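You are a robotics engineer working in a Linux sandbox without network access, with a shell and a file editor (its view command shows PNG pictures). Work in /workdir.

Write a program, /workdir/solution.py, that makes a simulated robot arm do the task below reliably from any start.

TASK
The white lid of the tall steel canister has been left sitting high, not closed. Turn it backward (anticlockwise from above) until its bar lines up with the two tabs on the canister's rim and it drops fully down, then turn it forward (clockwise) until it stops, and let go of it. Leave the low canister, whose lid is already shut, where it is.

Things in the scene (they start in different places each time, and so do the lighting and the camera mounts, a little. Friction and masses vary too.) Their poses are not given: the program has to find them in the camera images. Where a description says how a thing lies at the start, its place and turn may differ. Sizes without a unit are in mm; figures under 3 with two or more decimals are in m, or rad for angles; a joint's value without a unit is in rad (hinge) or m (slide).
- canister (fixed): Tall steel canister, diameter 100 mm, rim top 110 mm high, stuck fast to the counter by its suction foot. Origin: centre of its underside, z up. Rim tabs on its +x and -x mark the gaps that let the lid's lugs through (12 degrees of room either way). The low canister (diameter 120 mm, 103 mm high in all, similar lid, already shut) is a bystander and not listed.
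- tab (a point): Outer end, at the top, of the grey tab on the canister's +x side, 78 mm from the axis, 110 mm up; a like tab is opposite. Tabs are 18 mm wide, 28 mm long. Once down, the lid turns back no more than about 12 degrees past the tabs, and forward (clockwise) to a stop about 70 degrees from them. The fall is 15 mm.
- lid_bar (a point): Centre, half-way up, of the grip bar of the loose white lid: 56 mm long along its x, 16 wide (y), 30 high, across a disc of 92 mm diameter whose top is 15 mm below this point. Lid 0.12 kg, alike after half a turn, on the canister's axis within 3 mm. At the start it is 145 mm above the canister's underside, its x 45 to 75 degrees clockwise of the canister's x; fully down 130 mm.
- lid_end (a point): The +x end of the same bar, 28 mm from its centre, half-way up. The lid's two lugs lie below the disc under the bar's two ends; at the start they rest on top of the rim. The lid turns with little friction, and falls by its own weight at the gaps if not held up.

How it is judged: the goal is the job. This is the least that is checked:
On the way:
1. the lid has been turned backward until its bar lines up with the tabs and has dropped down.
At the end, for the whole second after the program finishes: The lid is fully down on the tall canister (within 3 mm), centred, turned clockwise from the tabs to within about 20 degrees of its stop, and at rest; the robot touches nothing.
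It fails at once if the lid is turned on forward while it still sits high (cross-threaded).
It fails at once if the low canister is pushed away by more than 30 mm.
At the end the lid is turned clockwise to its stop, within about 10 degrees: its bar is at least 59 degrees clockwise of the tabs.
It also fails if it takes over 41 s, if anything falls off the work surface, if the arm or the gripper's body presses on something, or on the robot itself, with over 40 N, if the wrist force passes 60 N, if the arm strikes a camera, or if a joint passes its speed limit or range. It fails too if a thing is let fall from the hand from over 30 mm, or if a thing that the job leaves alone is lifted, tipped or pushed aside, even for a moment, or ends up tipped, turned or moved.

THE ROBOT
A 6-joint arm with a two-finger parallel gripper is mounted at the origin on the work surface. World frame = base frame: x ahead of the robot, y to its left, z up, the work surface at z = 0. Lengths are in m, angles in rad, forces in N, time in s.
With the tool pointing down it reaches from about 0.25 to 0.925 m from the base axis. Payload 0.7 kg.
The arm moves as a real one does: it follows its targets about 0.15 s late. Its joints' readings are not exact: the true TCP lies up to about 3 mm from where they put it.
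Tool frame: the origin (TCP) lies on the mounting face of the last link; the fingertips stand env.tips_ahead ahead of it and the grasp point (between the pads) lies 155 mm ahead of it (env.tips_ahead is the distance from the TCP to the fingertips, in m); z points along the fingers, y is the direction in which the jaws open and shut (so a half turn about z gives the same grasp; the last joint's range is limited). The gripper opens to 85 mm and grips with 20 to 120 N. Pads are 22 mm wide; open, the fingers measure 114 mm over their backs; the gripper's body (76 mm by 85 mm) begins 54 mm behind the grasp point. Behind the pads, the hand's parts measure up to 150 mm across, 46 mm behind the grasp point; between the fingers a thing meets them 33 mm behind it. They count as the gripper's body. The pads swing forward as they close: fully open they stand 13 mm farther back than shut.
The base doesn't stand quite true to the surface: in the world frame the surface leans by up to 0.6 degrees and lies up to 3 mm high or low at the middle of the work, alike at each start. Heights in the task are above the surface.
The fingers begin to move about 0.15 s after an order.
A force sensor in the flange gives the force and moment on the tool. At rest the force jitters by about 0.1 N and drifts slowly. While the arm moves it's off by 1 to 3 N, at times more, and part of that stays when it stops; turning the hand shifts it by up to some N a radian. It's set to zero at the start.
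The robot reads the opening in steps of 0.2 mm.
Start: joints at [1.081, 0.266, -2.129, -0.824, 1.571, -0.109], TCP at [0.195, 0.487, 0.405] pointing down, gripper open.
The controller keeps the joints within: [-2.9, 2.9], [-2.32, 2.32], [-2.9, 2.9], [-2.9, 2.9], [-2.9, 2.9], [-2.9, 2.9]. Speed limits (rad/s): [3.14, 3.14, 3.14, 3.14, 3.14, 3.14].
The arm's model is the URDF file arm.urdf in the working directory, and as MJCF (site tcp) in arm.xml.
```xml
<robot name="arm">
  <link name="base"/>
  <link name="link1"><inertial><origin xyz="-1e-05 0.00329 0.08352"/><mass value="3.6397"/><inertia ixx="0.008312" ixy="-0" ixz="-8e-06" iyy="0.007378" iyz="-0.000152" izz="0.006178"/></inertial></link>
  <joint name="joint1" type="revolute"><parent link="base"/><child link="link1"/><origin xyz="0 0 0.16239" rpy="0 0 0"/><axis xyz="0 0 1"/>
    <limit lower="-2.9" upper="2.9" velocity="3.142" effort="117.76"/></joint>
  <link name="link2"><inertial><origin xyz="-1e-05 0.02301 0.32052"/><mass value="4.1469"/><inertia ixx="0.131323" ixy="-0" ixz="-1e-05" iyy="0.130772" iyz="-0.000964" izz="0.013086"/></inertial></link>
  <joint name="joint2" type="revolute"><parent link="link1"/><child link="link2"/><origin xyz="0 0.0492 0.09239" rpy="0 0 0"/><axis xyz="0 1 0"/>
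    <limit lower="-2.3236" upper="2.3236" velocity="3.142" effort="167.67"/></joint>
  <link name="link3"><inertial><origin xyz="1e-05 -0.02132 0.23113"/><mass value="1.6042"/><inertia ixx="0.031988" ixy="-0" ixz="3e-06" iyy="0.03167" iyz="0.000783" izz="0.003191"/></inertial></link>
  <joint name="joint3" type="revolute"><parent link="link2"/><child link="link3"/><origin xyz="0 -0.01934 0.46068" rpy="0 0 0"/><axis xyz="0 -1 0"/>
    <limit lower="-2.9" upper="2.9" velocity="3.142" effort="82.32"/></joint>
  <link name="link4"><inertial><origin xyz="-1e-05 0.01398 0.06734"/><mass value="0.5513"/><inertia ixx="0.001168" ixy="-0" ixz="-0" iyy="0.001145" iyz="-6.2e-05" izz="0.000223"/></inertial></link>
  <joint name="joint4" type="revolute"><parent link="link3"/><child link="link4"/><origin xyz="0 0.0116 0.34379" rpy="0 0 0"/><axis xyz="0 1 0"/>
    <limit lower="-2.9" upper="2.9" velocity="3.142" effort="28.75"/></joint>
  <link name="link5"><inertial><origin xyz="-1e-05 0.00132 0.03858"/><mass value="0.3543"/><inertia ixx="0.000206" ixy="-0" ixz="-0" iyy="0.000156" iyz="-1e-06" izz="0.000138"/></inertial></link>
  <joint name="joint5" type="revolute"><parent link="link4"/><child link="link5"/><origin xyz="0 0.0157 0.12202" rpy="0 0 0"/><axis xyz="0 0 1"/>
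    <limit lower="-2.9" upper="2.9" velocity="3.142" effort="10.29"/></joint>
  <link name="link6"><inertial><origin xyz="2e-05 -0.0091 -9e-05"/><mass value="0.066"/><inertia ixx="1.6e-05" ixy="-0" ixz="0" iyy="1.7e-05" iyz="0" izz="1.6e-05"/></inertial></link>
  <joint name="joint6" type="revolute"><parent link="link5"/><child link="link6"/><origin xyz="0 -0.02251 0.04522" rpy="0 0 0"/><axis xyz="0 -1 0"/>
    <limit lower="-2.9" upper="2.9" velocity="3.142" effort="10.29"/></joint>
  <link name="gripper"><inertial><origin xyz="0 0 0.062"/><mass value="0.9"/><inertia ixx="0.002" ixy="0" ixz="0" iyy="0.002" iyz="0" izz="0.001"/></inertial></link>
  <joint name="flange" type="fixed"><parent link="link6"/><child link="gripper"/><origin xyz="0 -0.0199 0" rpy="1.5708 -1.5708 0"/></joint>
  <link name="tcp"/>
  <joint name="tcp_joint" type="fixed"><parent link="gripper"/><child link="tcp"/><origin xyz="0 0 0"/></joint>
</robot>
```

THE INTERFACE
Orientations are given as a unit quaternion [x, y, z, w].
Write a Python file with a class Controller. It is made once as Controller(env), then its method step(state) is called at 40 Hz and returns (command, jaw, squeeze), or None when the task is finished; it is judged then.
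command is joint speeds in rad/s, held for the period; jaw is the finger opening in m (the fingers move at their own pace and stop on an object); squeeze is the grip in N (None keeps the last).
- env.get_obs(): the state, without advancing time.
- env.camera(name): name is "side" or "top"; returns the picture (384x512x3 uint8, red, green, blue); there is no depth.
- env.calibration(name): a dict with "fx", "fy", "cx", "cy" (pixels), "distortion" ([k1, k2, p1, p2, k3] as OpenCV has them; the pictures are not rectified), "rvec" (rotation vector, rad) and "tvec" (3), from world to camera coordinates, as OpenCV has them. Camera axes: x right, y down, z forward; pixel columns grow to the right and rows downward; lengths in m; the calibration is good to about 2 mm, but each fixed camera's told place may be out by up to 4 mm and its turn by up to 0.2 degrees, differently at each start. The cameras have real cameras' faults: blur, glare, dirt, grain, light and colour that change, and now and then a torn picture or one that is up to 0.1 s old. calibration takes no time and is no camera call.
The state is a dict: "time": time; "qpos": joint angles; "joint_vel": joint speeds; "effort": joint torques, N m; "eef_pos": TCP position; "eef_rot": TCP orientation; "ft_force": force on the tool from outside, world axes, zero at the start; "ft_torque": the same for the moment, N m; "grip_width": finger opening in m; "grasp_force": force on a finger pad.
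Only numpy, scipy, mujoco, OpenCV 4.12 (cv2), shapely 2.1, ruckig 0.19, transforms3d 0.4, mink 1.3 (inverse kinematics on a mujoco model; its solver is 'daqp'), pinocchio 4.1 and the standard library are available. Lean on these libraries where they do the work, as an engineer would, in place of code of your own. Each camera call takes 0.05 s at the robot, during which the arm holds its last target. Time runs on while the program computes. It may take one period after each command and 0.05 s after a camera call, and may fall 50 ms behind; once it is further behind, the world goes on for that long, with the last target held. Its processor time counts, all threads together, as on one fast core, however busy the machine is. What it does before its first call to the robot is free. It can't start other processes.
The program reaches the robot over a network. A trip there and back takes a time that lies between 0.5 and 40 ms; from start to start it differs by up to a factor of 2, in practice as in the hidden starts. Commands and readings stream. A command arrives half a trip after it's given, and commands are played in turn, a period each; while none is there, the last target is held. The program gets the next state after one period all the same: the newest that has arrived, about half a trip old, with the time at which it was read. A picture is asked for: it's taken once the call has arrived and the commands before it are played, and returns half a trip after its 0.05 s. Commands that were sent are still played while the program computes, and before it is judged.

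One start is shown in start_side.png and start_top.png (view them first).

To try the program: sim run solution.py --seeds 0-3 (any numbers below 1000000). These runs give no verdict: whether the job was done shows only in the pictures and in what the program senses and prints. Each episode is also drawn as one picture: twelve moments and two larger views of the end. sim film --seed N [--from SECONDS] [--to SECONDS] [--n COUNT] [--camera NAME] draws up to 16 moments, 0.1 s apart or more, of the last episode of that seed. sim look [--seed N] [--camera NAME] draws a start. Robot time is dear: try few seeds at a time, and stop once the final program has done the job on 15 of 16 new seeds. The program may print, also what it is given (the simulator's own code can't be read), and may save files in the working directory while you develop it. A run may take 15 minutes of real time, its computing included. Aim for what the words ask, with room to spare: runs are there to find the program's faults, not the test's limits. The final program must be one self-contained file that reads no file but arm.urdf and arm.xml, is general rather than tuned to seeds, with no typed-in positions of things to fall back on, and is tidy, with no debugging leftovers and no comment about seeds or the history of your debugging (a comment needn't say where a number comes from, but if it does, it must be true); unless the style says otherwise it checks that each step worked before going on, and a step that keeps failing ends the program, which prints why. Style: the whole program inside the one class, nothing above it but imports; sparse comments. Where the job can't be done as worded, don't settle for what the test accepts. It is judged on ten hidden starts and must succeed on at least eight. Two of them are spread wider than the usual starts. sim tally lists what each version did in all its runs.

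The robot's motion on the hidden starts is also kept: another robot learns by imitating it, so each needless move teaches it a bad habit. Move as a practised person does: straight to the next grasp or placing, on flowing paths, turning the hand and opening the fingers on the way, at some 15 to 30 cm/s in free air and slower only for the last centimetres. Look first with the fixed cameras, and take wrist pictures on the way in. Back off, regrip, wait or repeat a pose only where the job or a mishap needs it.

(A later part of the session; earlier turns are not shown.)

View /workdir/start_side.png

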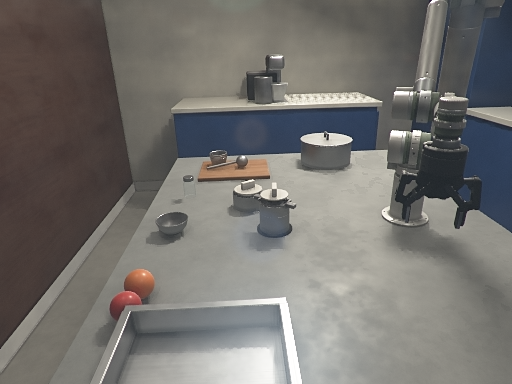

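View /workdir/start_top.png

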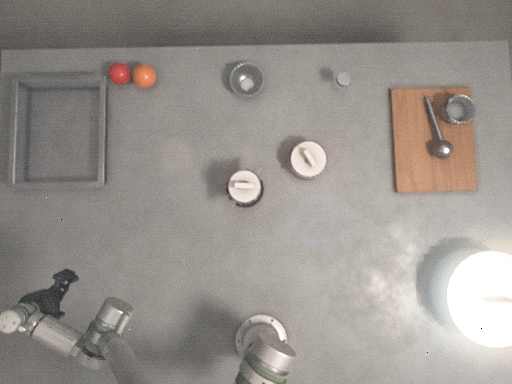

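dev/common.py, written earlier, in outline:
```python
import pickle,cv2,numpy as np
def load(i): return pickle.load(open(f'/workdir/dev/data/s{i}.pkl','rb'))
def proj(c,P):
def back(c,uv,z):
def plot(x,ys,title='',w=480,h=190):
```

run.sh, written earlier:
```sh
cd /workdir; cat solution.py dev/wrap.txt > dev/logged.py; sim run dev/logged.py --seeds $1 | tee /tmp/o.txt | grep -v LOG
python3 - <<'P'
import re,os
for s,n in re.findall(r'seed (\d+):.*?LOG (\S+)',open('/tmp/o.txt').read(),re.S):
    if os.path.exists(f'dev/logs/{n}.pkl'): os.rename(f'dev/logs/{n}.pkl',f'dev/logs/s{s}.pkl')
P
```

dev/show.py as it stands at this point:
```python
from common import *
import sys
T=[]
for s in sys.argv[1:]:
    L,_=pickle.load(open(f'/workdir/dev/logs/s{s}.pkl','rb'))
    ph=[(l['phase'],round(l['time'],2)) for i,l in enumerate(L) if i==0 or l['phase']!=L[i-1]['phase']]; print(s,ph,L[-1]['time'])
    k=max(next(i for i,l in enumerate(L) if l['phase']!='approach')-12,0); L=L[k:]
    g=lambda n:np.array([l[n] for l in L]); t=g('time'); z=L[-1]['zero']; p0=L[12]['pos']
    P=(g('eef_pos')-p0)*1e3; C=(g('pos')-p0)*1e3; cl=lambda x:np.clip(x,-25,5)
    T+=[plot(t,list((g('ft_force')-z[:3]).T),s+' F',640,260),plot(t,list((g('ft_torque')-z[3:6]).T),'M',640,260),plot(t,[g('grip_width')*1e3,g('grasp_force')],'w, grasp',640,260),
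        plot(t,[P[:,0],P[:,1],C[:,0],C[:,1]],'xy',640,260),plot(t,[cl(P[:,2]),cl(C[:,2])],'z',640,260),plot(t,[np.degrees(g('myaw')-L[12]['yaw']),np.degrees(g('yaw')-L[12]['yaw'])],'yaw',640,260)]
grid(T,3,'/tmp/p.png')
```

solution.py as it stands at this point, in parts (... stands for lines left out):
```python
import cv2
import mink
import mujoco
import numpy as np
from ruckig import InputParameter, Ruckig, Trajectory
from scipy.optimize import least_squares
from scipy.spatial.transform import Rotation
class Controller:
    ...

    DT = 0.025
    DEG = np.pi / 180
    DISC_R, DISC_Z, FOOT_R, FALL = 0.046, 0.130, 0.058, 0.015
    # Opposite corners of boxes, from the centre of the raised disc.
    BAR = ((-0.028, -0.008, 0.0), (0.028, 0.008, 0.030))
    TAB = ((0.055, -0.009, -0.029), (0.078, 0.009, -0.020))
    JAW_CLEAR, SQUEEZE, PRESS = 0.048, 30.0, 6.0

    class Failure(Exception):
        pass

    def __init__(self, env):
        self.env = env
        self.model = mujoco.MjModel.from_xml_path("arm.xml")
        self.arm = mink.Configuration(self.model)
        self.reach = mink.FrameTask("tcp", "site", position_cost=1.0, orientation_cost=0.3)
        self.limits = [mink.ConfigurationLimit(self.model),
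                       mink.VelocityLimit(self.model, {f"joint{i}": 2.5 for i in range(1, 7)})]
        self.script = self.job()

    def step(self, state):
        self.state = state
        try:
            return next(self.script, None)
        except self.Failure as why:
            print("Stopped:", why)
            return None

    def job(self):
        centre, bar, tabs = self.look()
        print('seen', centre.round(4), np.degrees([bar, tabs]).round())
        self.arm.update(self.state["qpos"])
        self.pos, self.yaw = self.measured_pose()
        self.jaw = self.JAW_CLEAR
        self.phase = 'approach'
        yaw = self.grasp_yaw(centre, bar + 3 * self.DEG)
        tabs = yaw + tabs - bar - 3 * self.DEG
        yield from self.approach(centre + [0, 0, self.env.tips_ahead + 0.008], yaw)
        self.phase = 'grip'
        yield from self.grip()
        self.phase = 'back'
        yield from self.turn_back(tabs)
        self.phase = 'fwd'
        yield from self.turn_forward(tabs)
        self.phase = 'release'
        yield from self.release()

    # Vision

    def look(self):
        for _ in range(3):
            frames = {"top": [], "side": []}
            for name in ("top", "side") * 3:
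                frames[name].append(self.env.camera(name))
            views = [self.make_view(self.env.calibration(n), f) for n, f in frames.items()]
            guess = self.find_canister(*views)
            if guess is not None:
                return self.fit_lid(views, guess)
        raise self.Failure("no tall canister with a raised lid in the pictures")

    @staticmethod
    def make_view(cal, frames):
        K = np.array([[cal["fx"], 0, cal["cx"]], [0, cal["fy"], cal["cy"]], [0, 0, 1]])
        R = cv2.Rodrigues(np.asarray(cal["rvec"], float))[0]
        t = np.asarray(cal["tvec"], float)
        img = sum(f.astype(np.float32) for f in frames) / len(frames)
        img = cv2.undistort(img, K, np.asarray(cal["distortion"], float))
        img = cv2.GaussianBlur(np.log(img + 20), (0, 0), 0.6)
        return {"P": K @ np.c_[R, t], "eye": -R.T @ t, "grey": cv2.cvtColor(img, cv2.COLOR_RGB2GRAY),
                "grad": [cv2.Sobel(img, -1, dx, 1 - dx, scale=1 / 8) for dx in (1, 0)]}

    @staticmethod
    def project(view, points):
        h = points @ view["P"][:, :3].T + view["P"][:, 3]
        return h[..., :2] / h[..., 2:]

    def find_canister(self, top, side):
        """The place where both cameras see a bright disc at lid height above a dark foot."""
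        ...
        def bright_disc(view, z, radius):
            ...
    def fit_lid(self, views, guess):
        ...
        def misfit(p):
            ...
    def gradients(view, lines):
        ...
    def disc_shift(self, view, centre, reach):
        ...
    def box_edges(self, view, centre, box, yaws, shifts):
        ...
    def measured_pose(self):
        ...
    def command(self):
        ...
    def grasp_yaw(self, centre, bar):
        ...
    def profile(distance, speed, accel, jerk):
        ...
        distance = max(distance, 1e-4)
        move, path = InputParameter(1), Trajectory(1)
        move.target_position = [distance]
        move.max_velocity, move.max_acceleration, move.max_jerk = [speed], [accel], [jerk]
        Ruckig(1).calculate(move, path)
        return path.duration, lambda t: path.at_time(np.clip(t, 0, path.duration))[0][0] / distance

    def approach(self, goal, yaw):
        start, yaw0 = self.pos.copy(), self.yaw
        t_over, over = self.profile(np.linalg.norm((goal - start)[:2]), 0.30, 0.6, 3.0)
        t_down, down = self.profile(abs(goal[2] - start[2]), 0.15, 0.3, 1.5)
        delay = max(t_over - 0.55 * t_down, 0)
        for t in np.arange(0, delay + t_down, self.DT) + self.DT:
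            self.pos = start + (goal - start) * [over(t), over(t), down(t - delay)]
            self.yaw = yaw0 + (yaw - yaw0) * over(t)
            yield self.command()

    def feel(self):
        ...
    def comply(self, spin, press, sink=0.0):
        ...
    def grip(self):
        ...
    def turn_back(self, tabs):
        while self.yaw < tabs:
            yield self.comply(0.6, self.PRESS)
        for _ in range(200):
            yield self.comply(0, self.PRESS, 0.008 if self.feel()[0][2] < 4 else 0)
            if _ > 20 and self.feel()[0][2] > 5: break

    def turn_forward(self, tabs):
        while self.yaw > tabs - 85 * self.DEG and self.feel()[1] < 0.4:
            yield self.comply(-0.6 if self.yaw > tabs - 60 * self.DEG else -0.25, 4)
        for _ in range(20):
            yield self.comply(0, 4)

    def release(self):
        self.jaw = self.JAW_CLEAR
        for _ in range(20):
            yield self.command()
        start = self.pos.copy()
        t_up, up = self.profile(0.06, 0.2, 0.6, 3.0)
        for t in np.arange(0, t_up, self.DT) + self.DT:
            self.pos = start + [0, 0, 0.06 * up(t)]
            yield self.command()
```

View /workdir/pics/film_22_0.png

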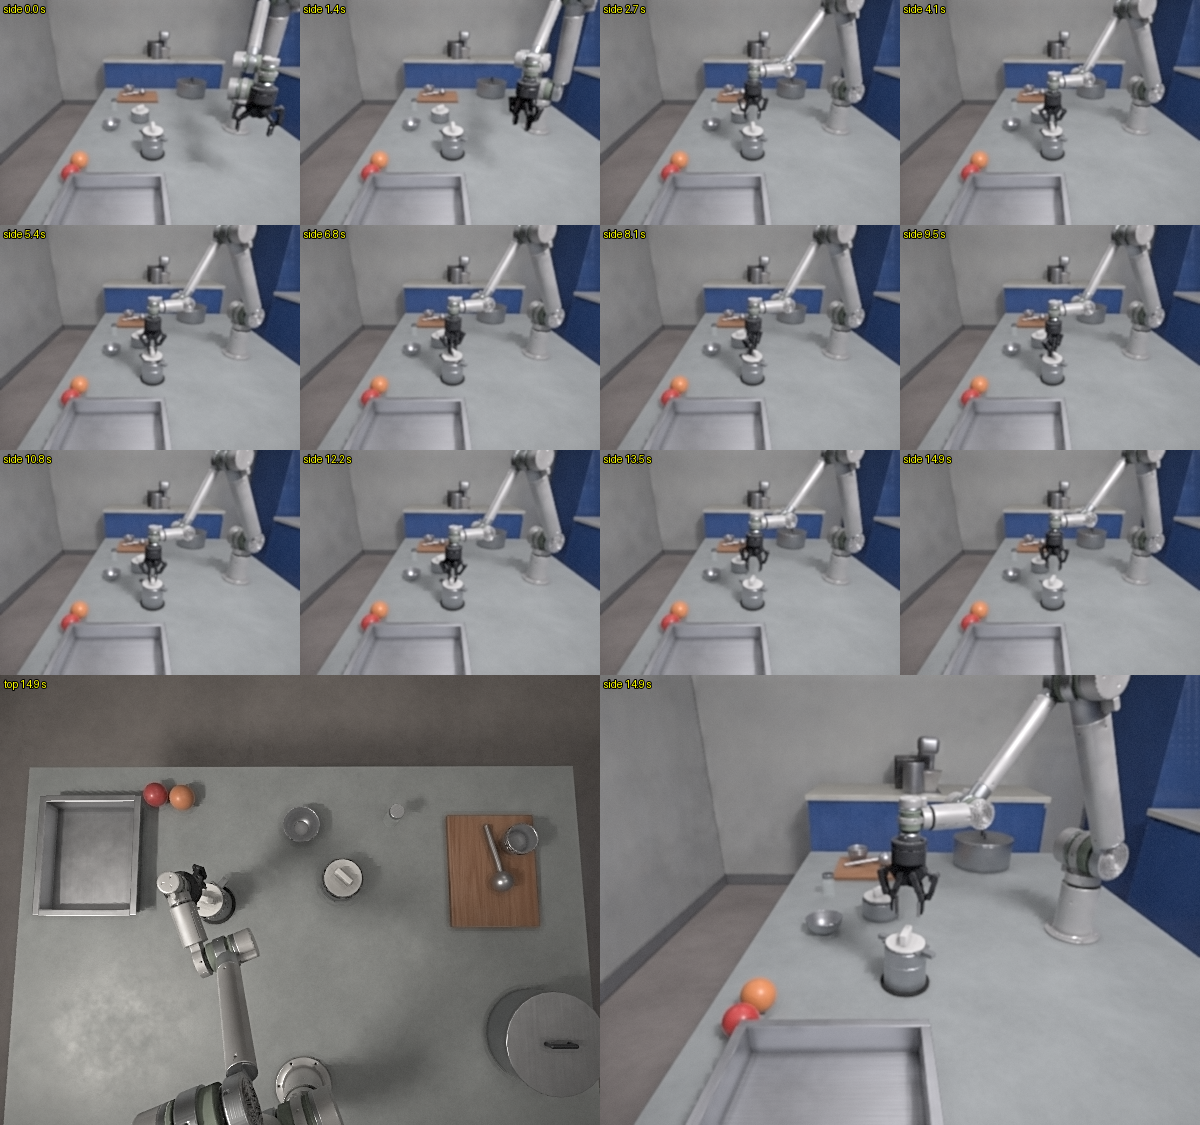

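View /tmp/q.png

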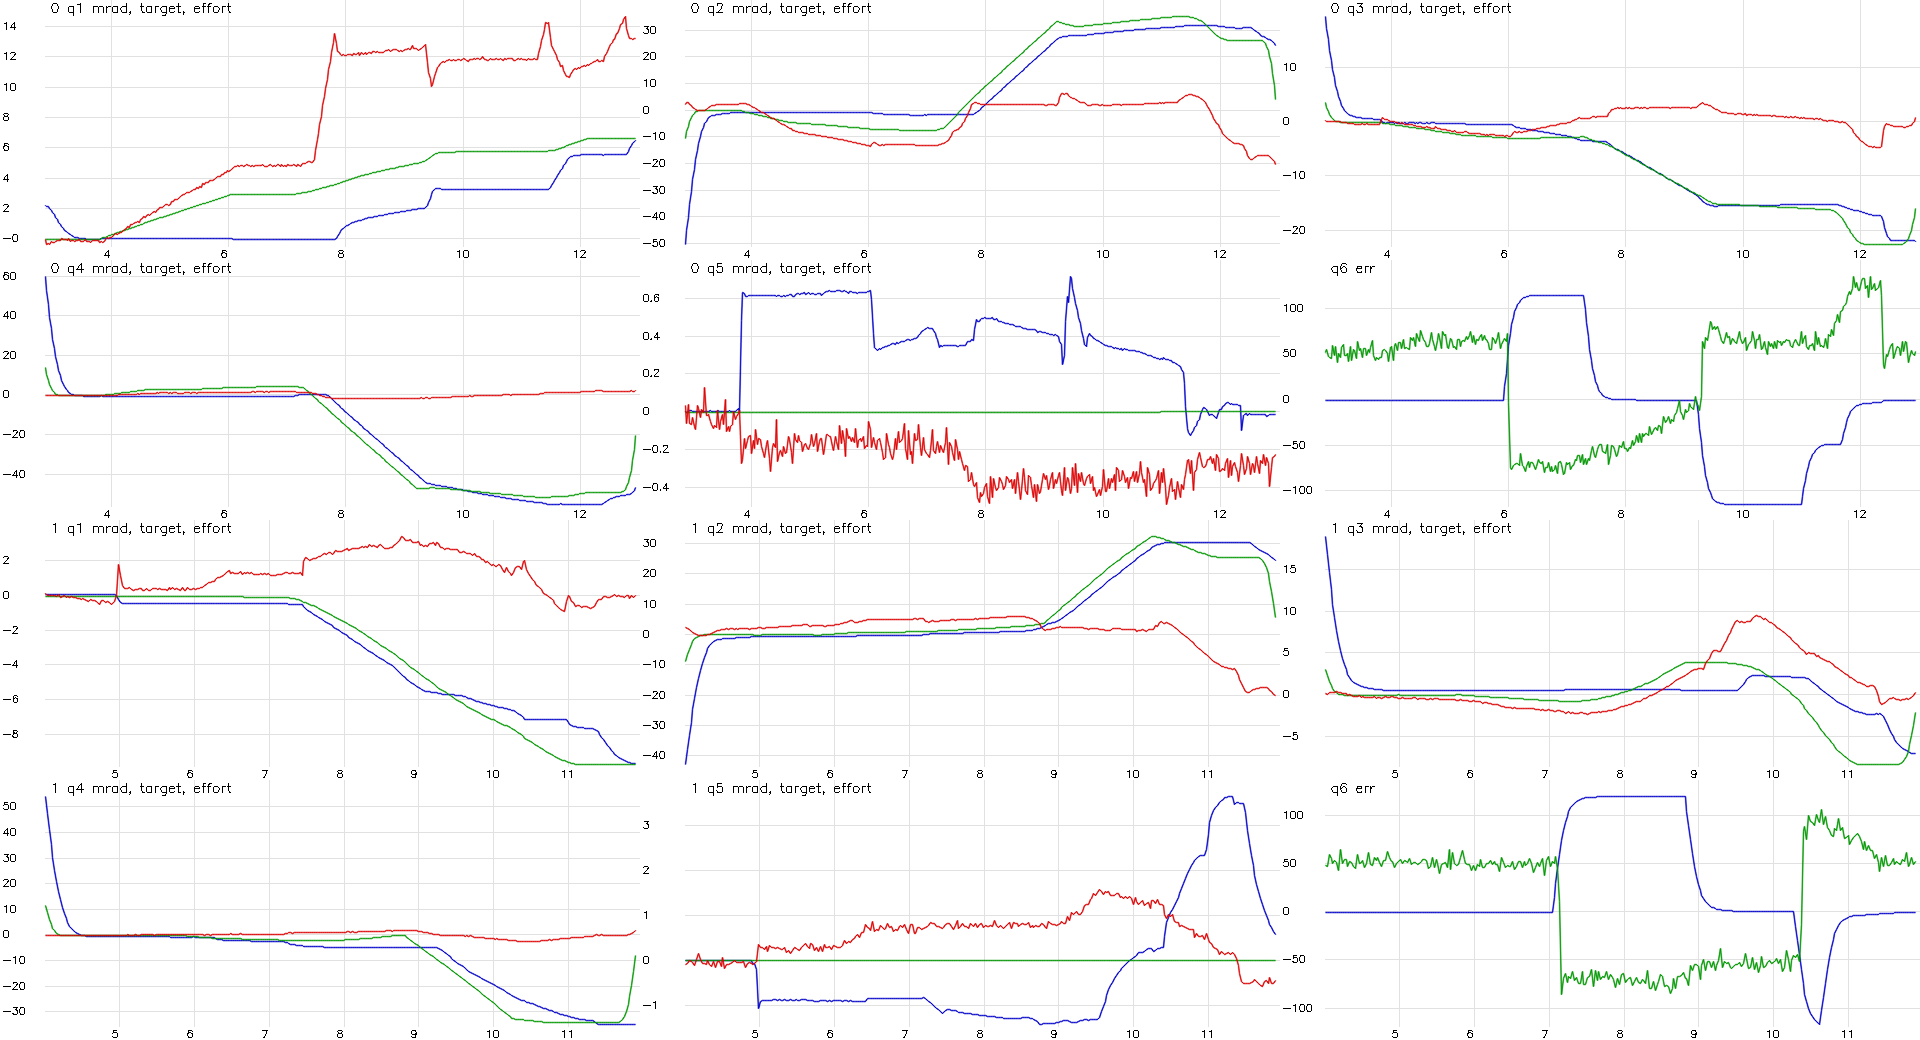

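```bash
cd /workdir; python3 - <<'E'
s=open('solution.py').read()
a=s.index("    def job(self):"); b=s.index("    # Vision")
s=s[:a]+'''    def job(self):
        self.arm.update(self.state["qpos"])
        self.pos, self.yaw = self.measured_pose()
        tabs = yield from self.take_lid()
        yield from self.close_lid(tabs)
        yield from self.let_go()

    def take_lid(self):
        """Grips the bar; returns the hand's yaw at which the bar will line up with the tabs."""
        home, home_yaw = self.pos.copy(), self.yaw
        for tries_left in (1, 0):
            centre, bar, tabs = self.look()
            # Aiming a little backward keeps the closing jaws from nudging the lid forward.
            aim = bar + 4 * self.DEG
            yaw = self.grasp_yaw(centre, aim)
            try:
                yield from self.approach(centre + [0, 0, self.env.tips_ahead + self.TIP_GAP], yaw)
                yield from self.grip()
                return yaw + tabs - aim
            except self.Failure as why:
                yield from self.let_go()
                if not tries_left:
                    raise
                print("Looking again:", why)
                for _ in self.glide(home, home_yaw):
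                    yield self.command()

    def close_lid(self, tabs):
        high, start = self.measured_pose()
        for tries_left in (2, 1, 0):
            try:
                gap = yield from self.turn_back(tabs, high[2], start + 110 * self.DEG)
                turned = yield from self.turn_forward(gap)
            except self.Failure:
                yield from self.let_go()
                raise
            if turned > 52 * self.DEG:
                print(f"Lid down and turned {turned / self.DEG:.0f} degrees to its stop.")
                return
            print(f"The lid jammed after {turned / self.DEG:.0f} degrees.")
            tabs = gap
        yield from self.let_go()
        raise self.Failure("the lid keeps jamming short of its stop")

'''.replace("for tries_left in (2, 1, 0)","for _ in range(3)")+s[b:]
a=s.index("    def approach(self")
s=s[:a]+'''    def ticks(self, seconds):
        return np.arange(0, seconds, self.DT) + self.DT

    def glide(self, goal, yaw):
        """Steps the target across to the goal, with the change of height blended into the end."""
        start, yaw0 = self.pos.copy(), self.yaw
        distance = np.linalg.norm((goal - start)[:2])
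        swing = np.arctan2(goal[1], goal[0]) - np.arctan2(start[1], start[0])
        wrist_turn = abs(swing - (yaw - yaw0))
        speed = np.clip(1.6 * distance / (wrist_turn + 1e-6), 0.05, 0.30)
        t_across, across = self.profile(distance, speed, 0.6, 3.0)
        t_height, height = self.profile(abs(goal[2] - start[2]), 0.15, 0.4, 2.0)
        delay = max(t_across - 0.62 * t_height, 0)
        for t in self.ticks(max(delay + t_height, t_across)):
            self.pos = start + (goal - start) * [across(t), across(t), height(t - delay)]
            self.yaw = yaw0 + (yaw - yaw0) * across(t)
            yield

    def approach(self, goal, yaw):
        free = self.state["ft_force"][2]
        for _ in self.glide(goal, yaw):
            if self.pos[2] > goal[2] + 0.04:
                free = self.state["ft_force"][2]
            elif self.state["ft_force"][2] - free > 12:
                raise self.Failure("the fingers landed on something")
            yield self.command()

    def wrench(self):
        return np.r_[self.state["ft_force"], self.state["ft_torque"]]

    def comply(self, press, spin=0.0, sink=0.0):
        """One period of giving way sideways, pressing down, and turning with a bounded torque."""
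        _, _, up, mx, my, twist = self.wrench() - self.zero
        # The side load is taken from the moments, which drift far less than the forces.
        side = np.array([-my, mx]) / (self.env.tips_ahead + 0.02)
        side *= max(1 - 1.5 / (np.linalg.norm(side) + 1e-9), 0)
        self.pos[:2] += np.clip(0.0007 * side, -0.02, 0.02) * self.DT
        if up > press:
            sink = 0.0
        self.pos[2] += np.clip(0.0006 * (up - press) - sink, -0.025, 0.025) * self.DT
        resistance = -np.sign(spin) * twist
        spin *= np.clip(1.5 * (1 - resistance / self.TORQUE), 0, 1)
        self.spin += np.clip(spin - self.spin, -5 * self.DT, 5 * self.DT)
        self.yaw += self.spin * self.DT
        return self.command()

    def holds_bar(self):
        return self.state["grasp_force"] > 10 and 0.012 < self.state["grip_width"] < 0.020

    def grip(self):
        self.jaw, self.spin = 0.0, 0.0
        self.zero = self.wrench()
        for _ in self.ticks(2.0):
            if self.state["grip_width"] > self.JAW_CLEAR - 0.003 and self.state["grasp_force"] < 1:
                self.zero += 0.3 * (self.wrench() - self.zero)
            if self.holds_bar():
                return
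            yield self.comply(0.0)
        raise self.Failure("the jaws did not close on the bar")

    def turn_back(self, tabs, high, limit):
        """Turns backward under light pressure and follows the lid down; returns the yaw there."""
        for _ in self.ticks(8.0):
            if not self.holds_bar():
                raise self.Failure("the bar slipped while turning backward")
            pos, yaw = self.measured_pose()
            drop = high - pos[2]
            _, _, up, _, _, twist = self.wrench() - self.zero
            in_gap = drop > 0.003
            if not in_gap and yaw > limit:
                break
            seated = drop > self.FALL - 0.0005 or (drop > self.FALL - 0.002 and up > 0.6 * self.PRESS)
            if seated and (yaw > tabs - 4 * self.DEG or twist < -0.7 * self.TORQUE):
                return yaw
            spin = np.clip(4 * (tabs - self.yaw), 0.0 if in_gap else 0.12, self.TURN_SPEED)
            falling = (in_gap or yaw > tabs - 12 * self.DEG) and self.pos[2] > high - self.FALL
            sink = 0.02 * np.clip(1 - up / (0.7 * self.PRESS), 0, 1) if falling else 0.0
            yield self.comply(self.PRESS, spin, sink)
        raise self.Failure("the lid did not drop fully down")

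    def turn_forward(self, gap):
        """Turns forward until the lid steadily resists; returns the angle turned."""
        resisted = 0.0
        for _ in self.ticks(8.0):
            if not self.holds_bar():
                raise self.Failure("the bar slipped while turning forward")
            turned = gap - self.measured_pose()[1]
            twist = (self.wrench() - self.zero)[5]
            resisted = resisted + self.DT if twist > 0.75 * self.TORQUE else 0.0
            if resisted > 0.25:
                return turned
            if turned > 95 * self.DEG:
                break
            to_go = self.yaw - (gap - 66 * self.DEG)
            yield self.comply(0.7 * self.PRESS, -np.clip(4 * to_go, 0.25, self.TURN_SPEED))
        raise self.Failure("no stop was felt while turning forward")

    def let_go(self):
        self.jaw = self.JAW_CLEAR
        for _ in self.ticks(1.5):
            if self.state["grip_width"] > 0.020 and self.state["grasp_force"] < 5:
                break
            yield self.command()
        else:
            raise self.Failure("the jaws did not open")
        for _ in self.glide(self.pos + [0, 0, 0.06], self.yaw):
            yield self.command()
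'''
s=s.replace("    JAW_CLEAR, SQUEEZE, PRESS = 0.048, 30.0, 6.0\n","""    JAW_CLEAR = 0.048  # opening that passes round the bar
    TIP_GAP = 0.009  # fingertips above the disc
    SQUEEZE, PRESS, TORQUE, TURN_SPEED = 30.0, 6.0, 0.55, 0.9
""").replace("        self.script = self.job()","        self.jaw = self.JAW_CLEAR\n        self.script = self.job()")
open('solution.py','w').write(s)
w=open('dev/wrap.txt').read()
w=w.replace("    def step(s, st):","""    def look(s):
        r=super().look(); s.seen=r; print('seen',r[0].round(4),np.degrees(r[1:]).round()); return r
    def job(s):
        yield from super().job()
        for _ in s.glide(s.pos+[-.1,0,.05],s.yaw): yield s.command()
        for _ in s.glide(np.array([.25,.4,.41]),s.yaw): yield s.command()
        s.pics.append(({n:s.env.calibration(n) for n in('top','side')},{n:[s.env.camera(n) for _ in range(3)] for n in('top','side')},s.seen))
    def step(s, st):""")
open('dev/wrap.txt','w').write(w)
s=open('dev/show.py').read()
s=s.replace("k=max(next(i for i,l in enumerate(L) if l['phase']!='approach')-12,0); L=L[k:]","k=max(next(i for i,l in enumerate(L) if l['phase']!='approach')-12,0); L=[l for l in L[k:] if l['phase'] not in('job','')]")
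open('dev/show.py','w').write(s)
E
cat > dev/final.py <<'E'
from common import *
import sys,os
os.chdir('/workdir'); sys.path.insert(0,'.')
from solution import Controller
c=Controller(None); D=c.DEG; T=[]
for s in sys.argv[1:]:
    L,P=pickle.load(open(f'dev/logs/s{s}.pkl','rb'))
    if len(P[-1])!=3: print(s,'NO FINAL'); continue
    cal,fr,(cen,bar,tabs)=P[-1]
    v0=[c.make_view(*p) for p in P[:2]]; v1=[c.make_view(cal[n],fr[n]) for n in('top','side')]
    s0=[c.disc_shift(v,cen,3) for v in v0]; low=cen-[0,0,.015]
    s1=[c.disc_shift(v,low,7) for v in v1]
    J=np.vstack([np.array([c.project(v,low+e*1e-3)-c.project(v,low) for e in np.eye(3)]).T for v in v1])
    d=np.linalg.lstsq(J,np.concatenate(s1)-np.concatenate(s0),rcond=None)[0]
    yaws=tabs-np.arange(0,120,1)*D; nud=np.mgrid[-1:2,-1:2].reshape(2,-1).T*.6
    b=sum(c.box_edges(v,low,c.BAR,yaws,sh+nud).max(0) for v,sh in zip(v1,s1))
    C=[l for l in L if l['phase'] in('grip','turn_back','turn_forward')]; z=C[-1]['zero']
    W=np.array([np.r_[l['ft_force'],l['ft_torque']]-z for l in C]); tb=[l for l in C if l['phase']=='turn_back']; tf=[l for l in C if l['phase']=='turn_forward']
    print(s,'final bar cw of tabs',b.argmax(),'offset from down mm',d.round(1),'| back',round((tf[0]['myaw']-tb[0]['myaw'])/D),'cw while high',round((tb[0]['myaw']-min(l['myaw'] for l in tb))/D,1),'drop',round((tb[0]['eef_pos'][2]-tf[-1]['eef_pos'][2])*1e3,1),'xy moved',((tf[-1]['eef_pos']-C[0]['eef_pos'])[:2]*1e3).round(1),'maxFz',W[:,2].max().round(1),'side',(np.hypot(W[:,3],W[:,4]).max()/.193).round(1),'Mz',W[:,5].min().round(2),W[:,5].max().round(2),'t',round([l for l in L if l['phase']=='let_go'][-1]['time'],1))
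    for n,v in zip(('top','side'),v1):
        u=c.project(v,low).astype(int)-32; im=np.mean(fr[n],0)[u[1]:u[1]+64,u[0]:u[0]+64,::-1]; lo,hi=np.percentile(im,[1,99.8])
        cr=cv2.resize(np.clip((im-lo)/(hi-lo)*255,0,255).astype(np.uint8),None,fx=4,fy=4,interpolation=cv2.INTER_CUBIC); cv2.putText(cr,s,(2,20),0,.7,(0,0,255),2); T.append(cr)
grid(T,8,'/tmp/f.png')
E
bash dev/run.sh 1-3; cd dev; python3 show.py 1 2 3; python3 final.py 1 2 3
```

View /tmp/p.png

View /tmp/f.png

```text
seed 1: ran (15.78 s, 0.15 s of it while the program computed)
  peaks (forces smoothed over 0.04 s; joint_speed as a share of its limit): {'wrist_N': 13.36, 'joint_speed': 0.28}
  printed:
    seen [ 0.6119 -0.1057  0.1301] [150. 214.]
    Lid down and turned 68 degrees to its stop.
seed 2: ran (13.51 s, 0.17 s of it while the program computed)
  peaks (forces smoothed over 0.04 s; joint_speed as a share of its limit): {'wrist_N': 21.48, 'joint_speed': 0.49}
  printed:
    seen [0.4581 0.2473 0.1288] [ 86. 150.]
    Lid down and turned 68 degrees to its stop.
seed 3: ran (15.73 s, 0.15 s of it while the program computed)
  peaks (forces smoothed over 0.04 s; joint_speed as a share of its limit): {'wrist_N': 26.96, 'joint_speed': 0.28}
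  printed:
    seen [ 0.5673 -0.1471  0.1306] [124. 186.]
    Lid down and turned 66 degrees to its stop.
seed 1 drawn, picture: /workdir/pics/film_25_1.png
seed 2 drawn, picture: /workdir/pics/film_25_2.png
seed 3 drawn, picture: /workdir/pics/film_25_3.png
3 run
1 [('approach', 0.0), ('grip', 4.16), ('turn_back', 4.58), ('turn_forward', 6.56), ('let_go', 8.68), ('job', 9.91)] 14.0333
2 [('approach', 0.0), ('grip', 3.04), ('turn_back', 3.44), ('turn_forward', 5.52), ('let_go', 7.64), ('job', 8.87)] 11.7417
3 [('approach', 0.0), ('grip', 4.22), ('turn_back', 4.62), ('turn_forward', 6.67), ('let_go', 8.62), ('job', 9.84)] 13.9667
1 final bar cw of tabs 66 offset from down mm [0.1 0.2 1.7] | back 60 cw while high 0.0 drop 14.5 xy moved [-0.3 -3.8] maxFz 10.6 side 7.4 Mz -0.08 0.86 t 9.9
2 final bar cw of tabs 69 offset from down mm [ 1.4 -1.8  0.2] | back 59 cw while high 0.0 drop 15.1 xy moved [-6.2 -2.7] maxFz 19.7 side 16.4 Mz -0.27 0.64 t 8.8
3 final bar cw of tabs 67 offset from down mm [-0.1  2.5  0.9] | back 58 cw while high 0.0 drop 14.9 xy moved [1.2 2.7] maxFz 22.8 side 13.7 Mz -0.1 0.78 t 9.8
```

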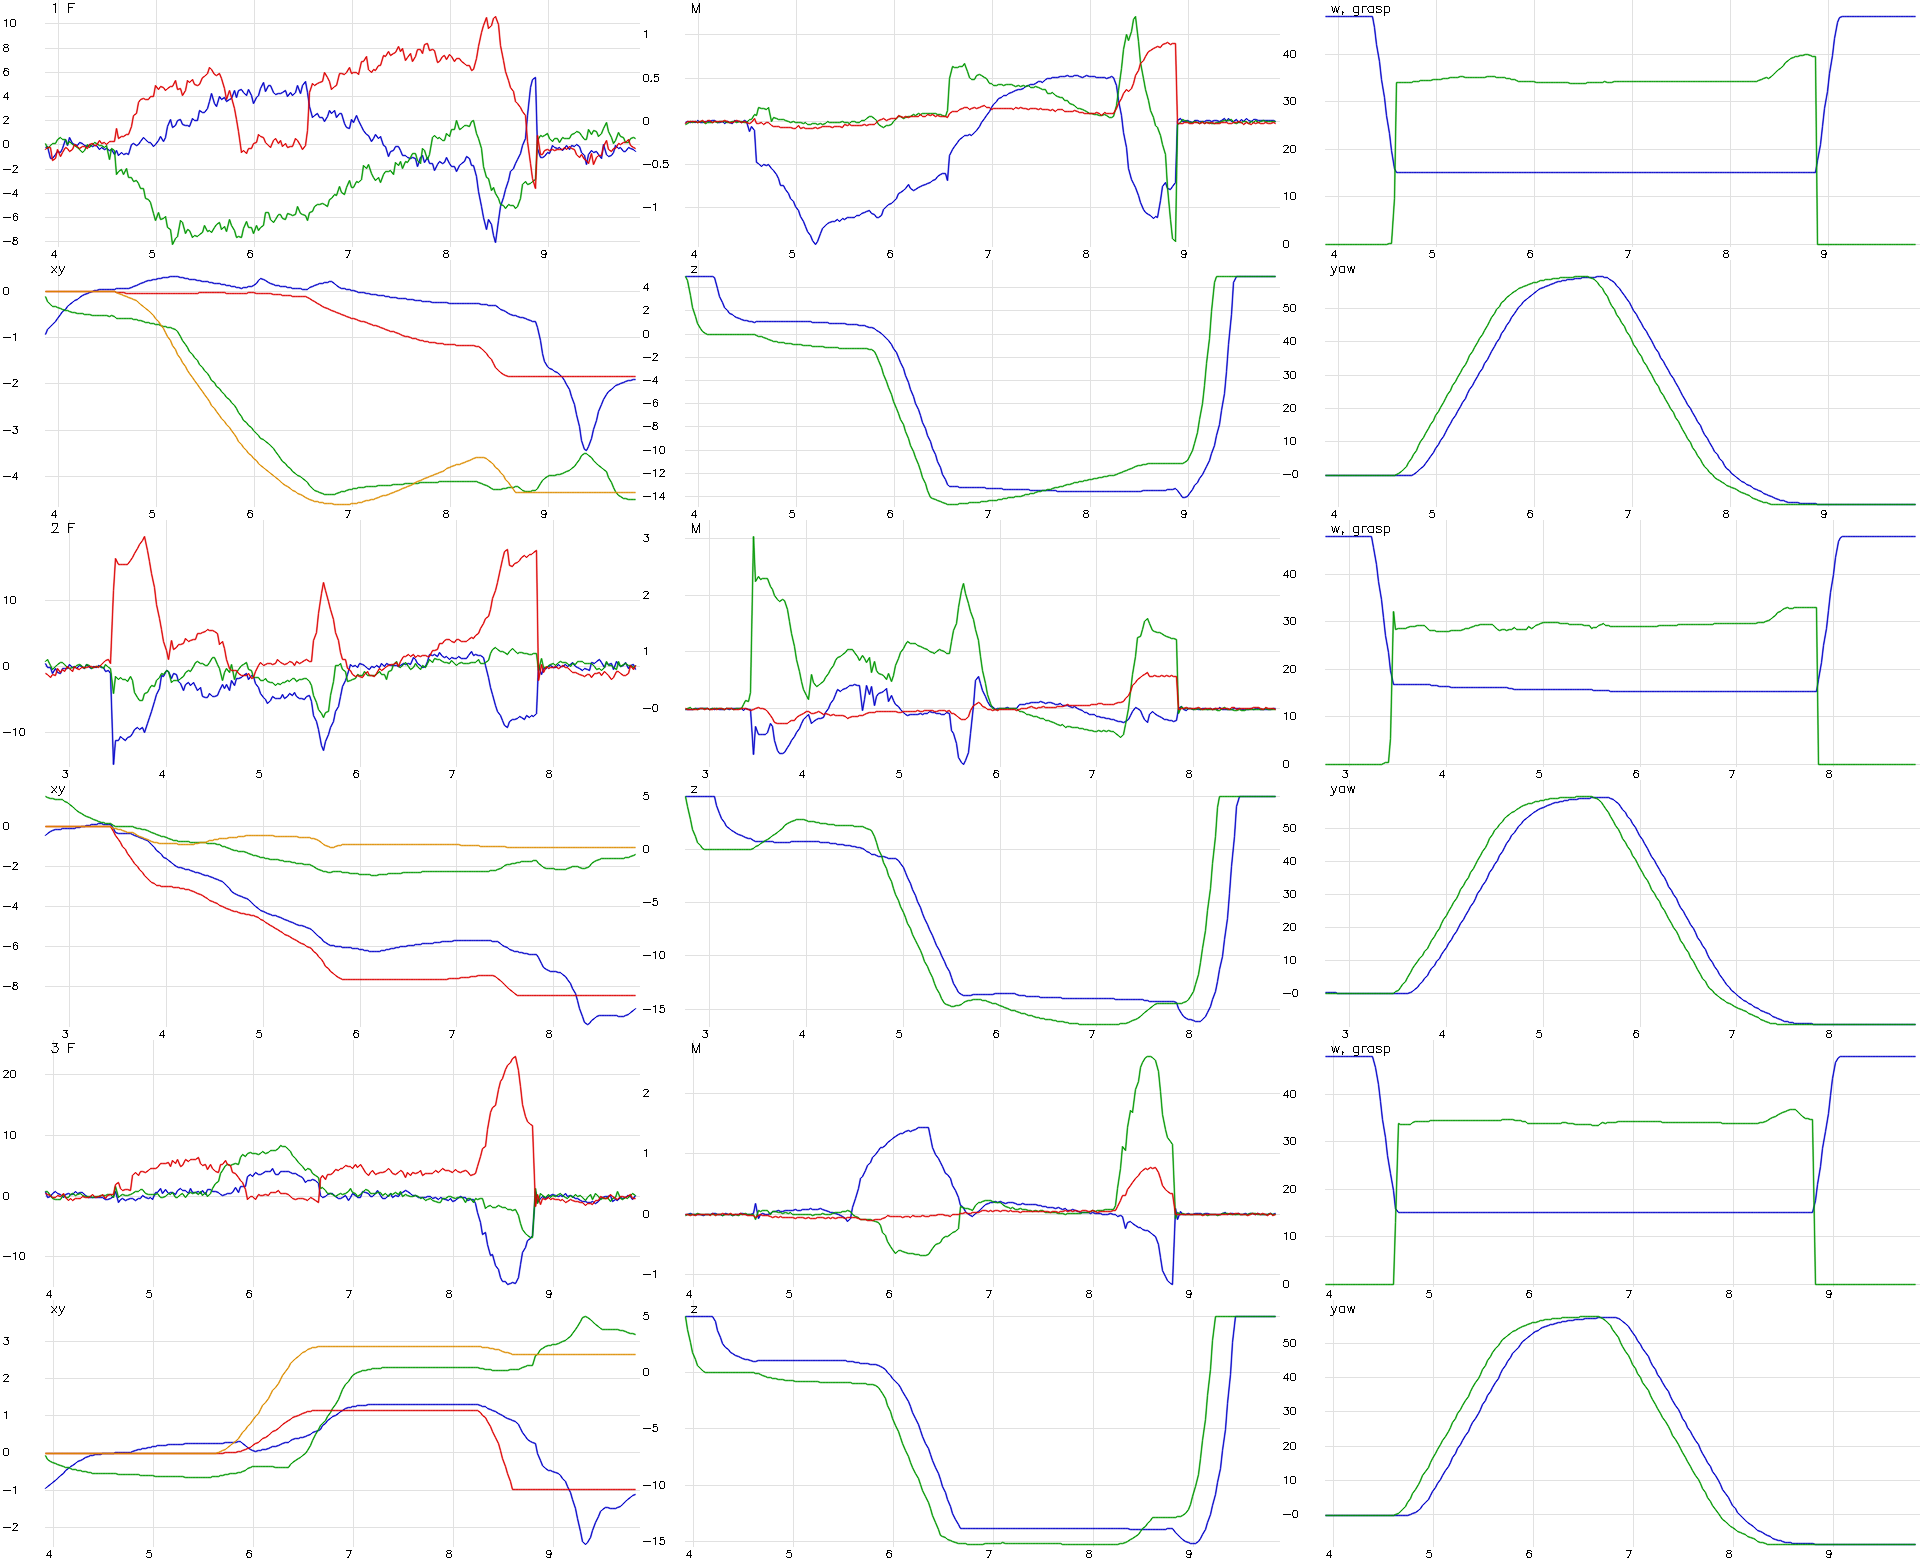

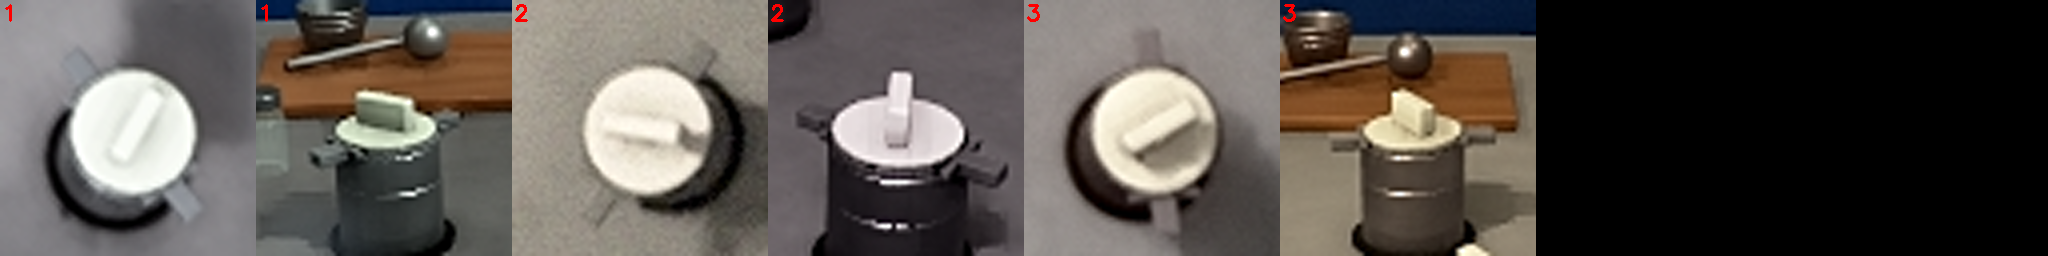

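```bash
cd /workdir; python3 - <<'E'
s=open('solution.py').read()
s=s.replace("JAW_CLEAR = 0.048","JAW_CLEAR = 0.054")
s=s.replace('''                raise self.Failure("the fingers landed''','''                self.pos = self.measured_pose()[0]
                raise self.Failure("the fingers landed''')
a=s.index("    def turn_back"); b=s.index("    def turn_forward")
s=s[:a]+'''    def turn_back(self, tabs, high, limit):
        """Turns backward under light pressure and follows the lid down; returns the yaw there."""
        waited = 0.0
        for _ in self.ticks(9.0):
            if not self.holds_bar():
                raise self.Failure("the bar slipped while turning backward")
            pos, yaw = self.measured_pose()
            drop = high - pos[2]
            _, _, up, _, _, twist = self.wrench() - self.zero
            in_gap = drop > 0.003
            if not in_gap and yaw > limit:
                break
            if in_gap or yaw > tabs - 12 * self.DEG:
                waited += self.DT
            # A lid that is slow to go down is pressed harder.
            press = self.PRESS + np.clip(4 * (waited - 1), 0, 6)
            seated = drop > self.FALL - 0.0005 or (drop > self.FALL - 0.0025 and up > 0.6 * press)
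            if seated and (yaw > tabs - 4 * self.DEG or twist < -0.7 * self.TORQUE):
                return yaw
            spin = np.clip(4 * (tabs - self.yaw), 0.0 if in_gap else 0.15, self.TURN_SPEED)
            falling = waited > 0 and self.pos[2] > high - self.FALL
            sink = 0.02 * np.clip(1 - up / (0.7 * press), 0, 1) if falling else 0.0
            yield self.comply(press, spin, sink)
        raise self.Failure("the lid did not drop fully down")

'''+s[b:]
s=s.replace("""        if up > press:
            sink = 0.0
""","")
open('solution.py','w').write(s)
w=open('dev/wrap.txt').read()
w=w.replace("np.degrees(r[1:]).round()); return r","np.degrees(r[1:]).round()); e=ERR; return r[0]+np.array(e[:3])*1e-3,r[1]+np.radians(e[3]),r[2]+np.radians(e[4])").replace("Base = Controller","Base = Controller\nERR=[0,0,0,0,0]")
open('dev/wrap.txt','w').write(w)
r=open('dev/run.sh').read().replace("> dev/logged.py;",'| sed "s/^ERR=.*/ERR=[${2:-0,0,0,0,0}]/" > dev/logged.py;'); open('dev/run.sh','w').write(r)
E
bash dev/run.sh 2 6,3,0,0,0; bash dev/run.sh 4 0,0,0,0,25;  bash dev/run.sh 5 0,7,0,0,-25; cd dev; python3 show.py 2 4 5; python3 final.py 2 4 5
```

View /tmp/p.png

```text
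seed 2: ran (15.49 s, 0.15 s of it while the program computed)
  peaks (forces smoothed over 0.04 s; joint_speed as a share of its limit): {'wrist_N': 17.72, 'joint_speed': 0.5}
  printed:
    seen [0.4581 0.2473 0.1288] [ 86. 150.]
    Lid down and turned 71 degrees to its stop.
seed 2 drawn, picture: /workdir/pics/film_26_2.png
1 run
seed 4: ran (15.41 s, 0.15 s of it while the program computed)
  peaks (forces smoothed over 0.04 s; joint_speed as a share of its limit): {'wrist_N': 18.19, 'joint_speed': 0.36}
  printed:
    seen [0.5895 0.1595 0.1291] [ 84. 146.]
    Stopped: the lid did not drop fully down
seed 4 drawn, picture: /workdir/pics/film_27_4.png
1 run
seed 5: ran (18.0 s, 0.14 s of it while the program computed)
  peaks (forces smoothed over 0.04 s; joint_speed as a share of its limit): {'wrist_N': 16.49, 'joint_speed': 0.28}
  printed:
    seen [ 0.555  -0.2339  0.1292] [102. 162.]
    Lid down and turned 63 degrees to its stop.
seed 5 drawn, picture: /workdir/pics/film_28_5.png
1 run
2 [('approach', 0.0), ('grip', 3.02), ('turn_back', 4.2), ('turn_forward', 7.28), ('let_go', 9.62), ('job', 10.85)] 13.725
4 [('approach', 0.0), ('grip', 3.42), ('turn_back', 3.87), ('let_go', 12.87), ('job', 14.09)] 14.0917
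5 [('approach', 0.0), ('grip', 4.42), ('turn_back', 4.9), ('turn_forward', 8.72), ('let_go', 10.47), ('job', 11.72)] 16.2
2 final bar cw of tabs 73 offset from down mm [-0.  -0.6  0.3] | back 59 cw while high 0.0 drop 15.2 xy moved [-14.5  -0.3] maxFz 12.1 side 16.5 Mz -0.34 0.56 t 10.8
4 NO FINAL
5 final bar cw of tabs 65 offset from down mm [-0.  -2.4 -0. ] | back 50 cw while high 0.0 drop 14.0 xy moved [-2.9 -2. ] maxFz 12.8 side 18.2 Mz -0.17 0.7 t 11.7
```

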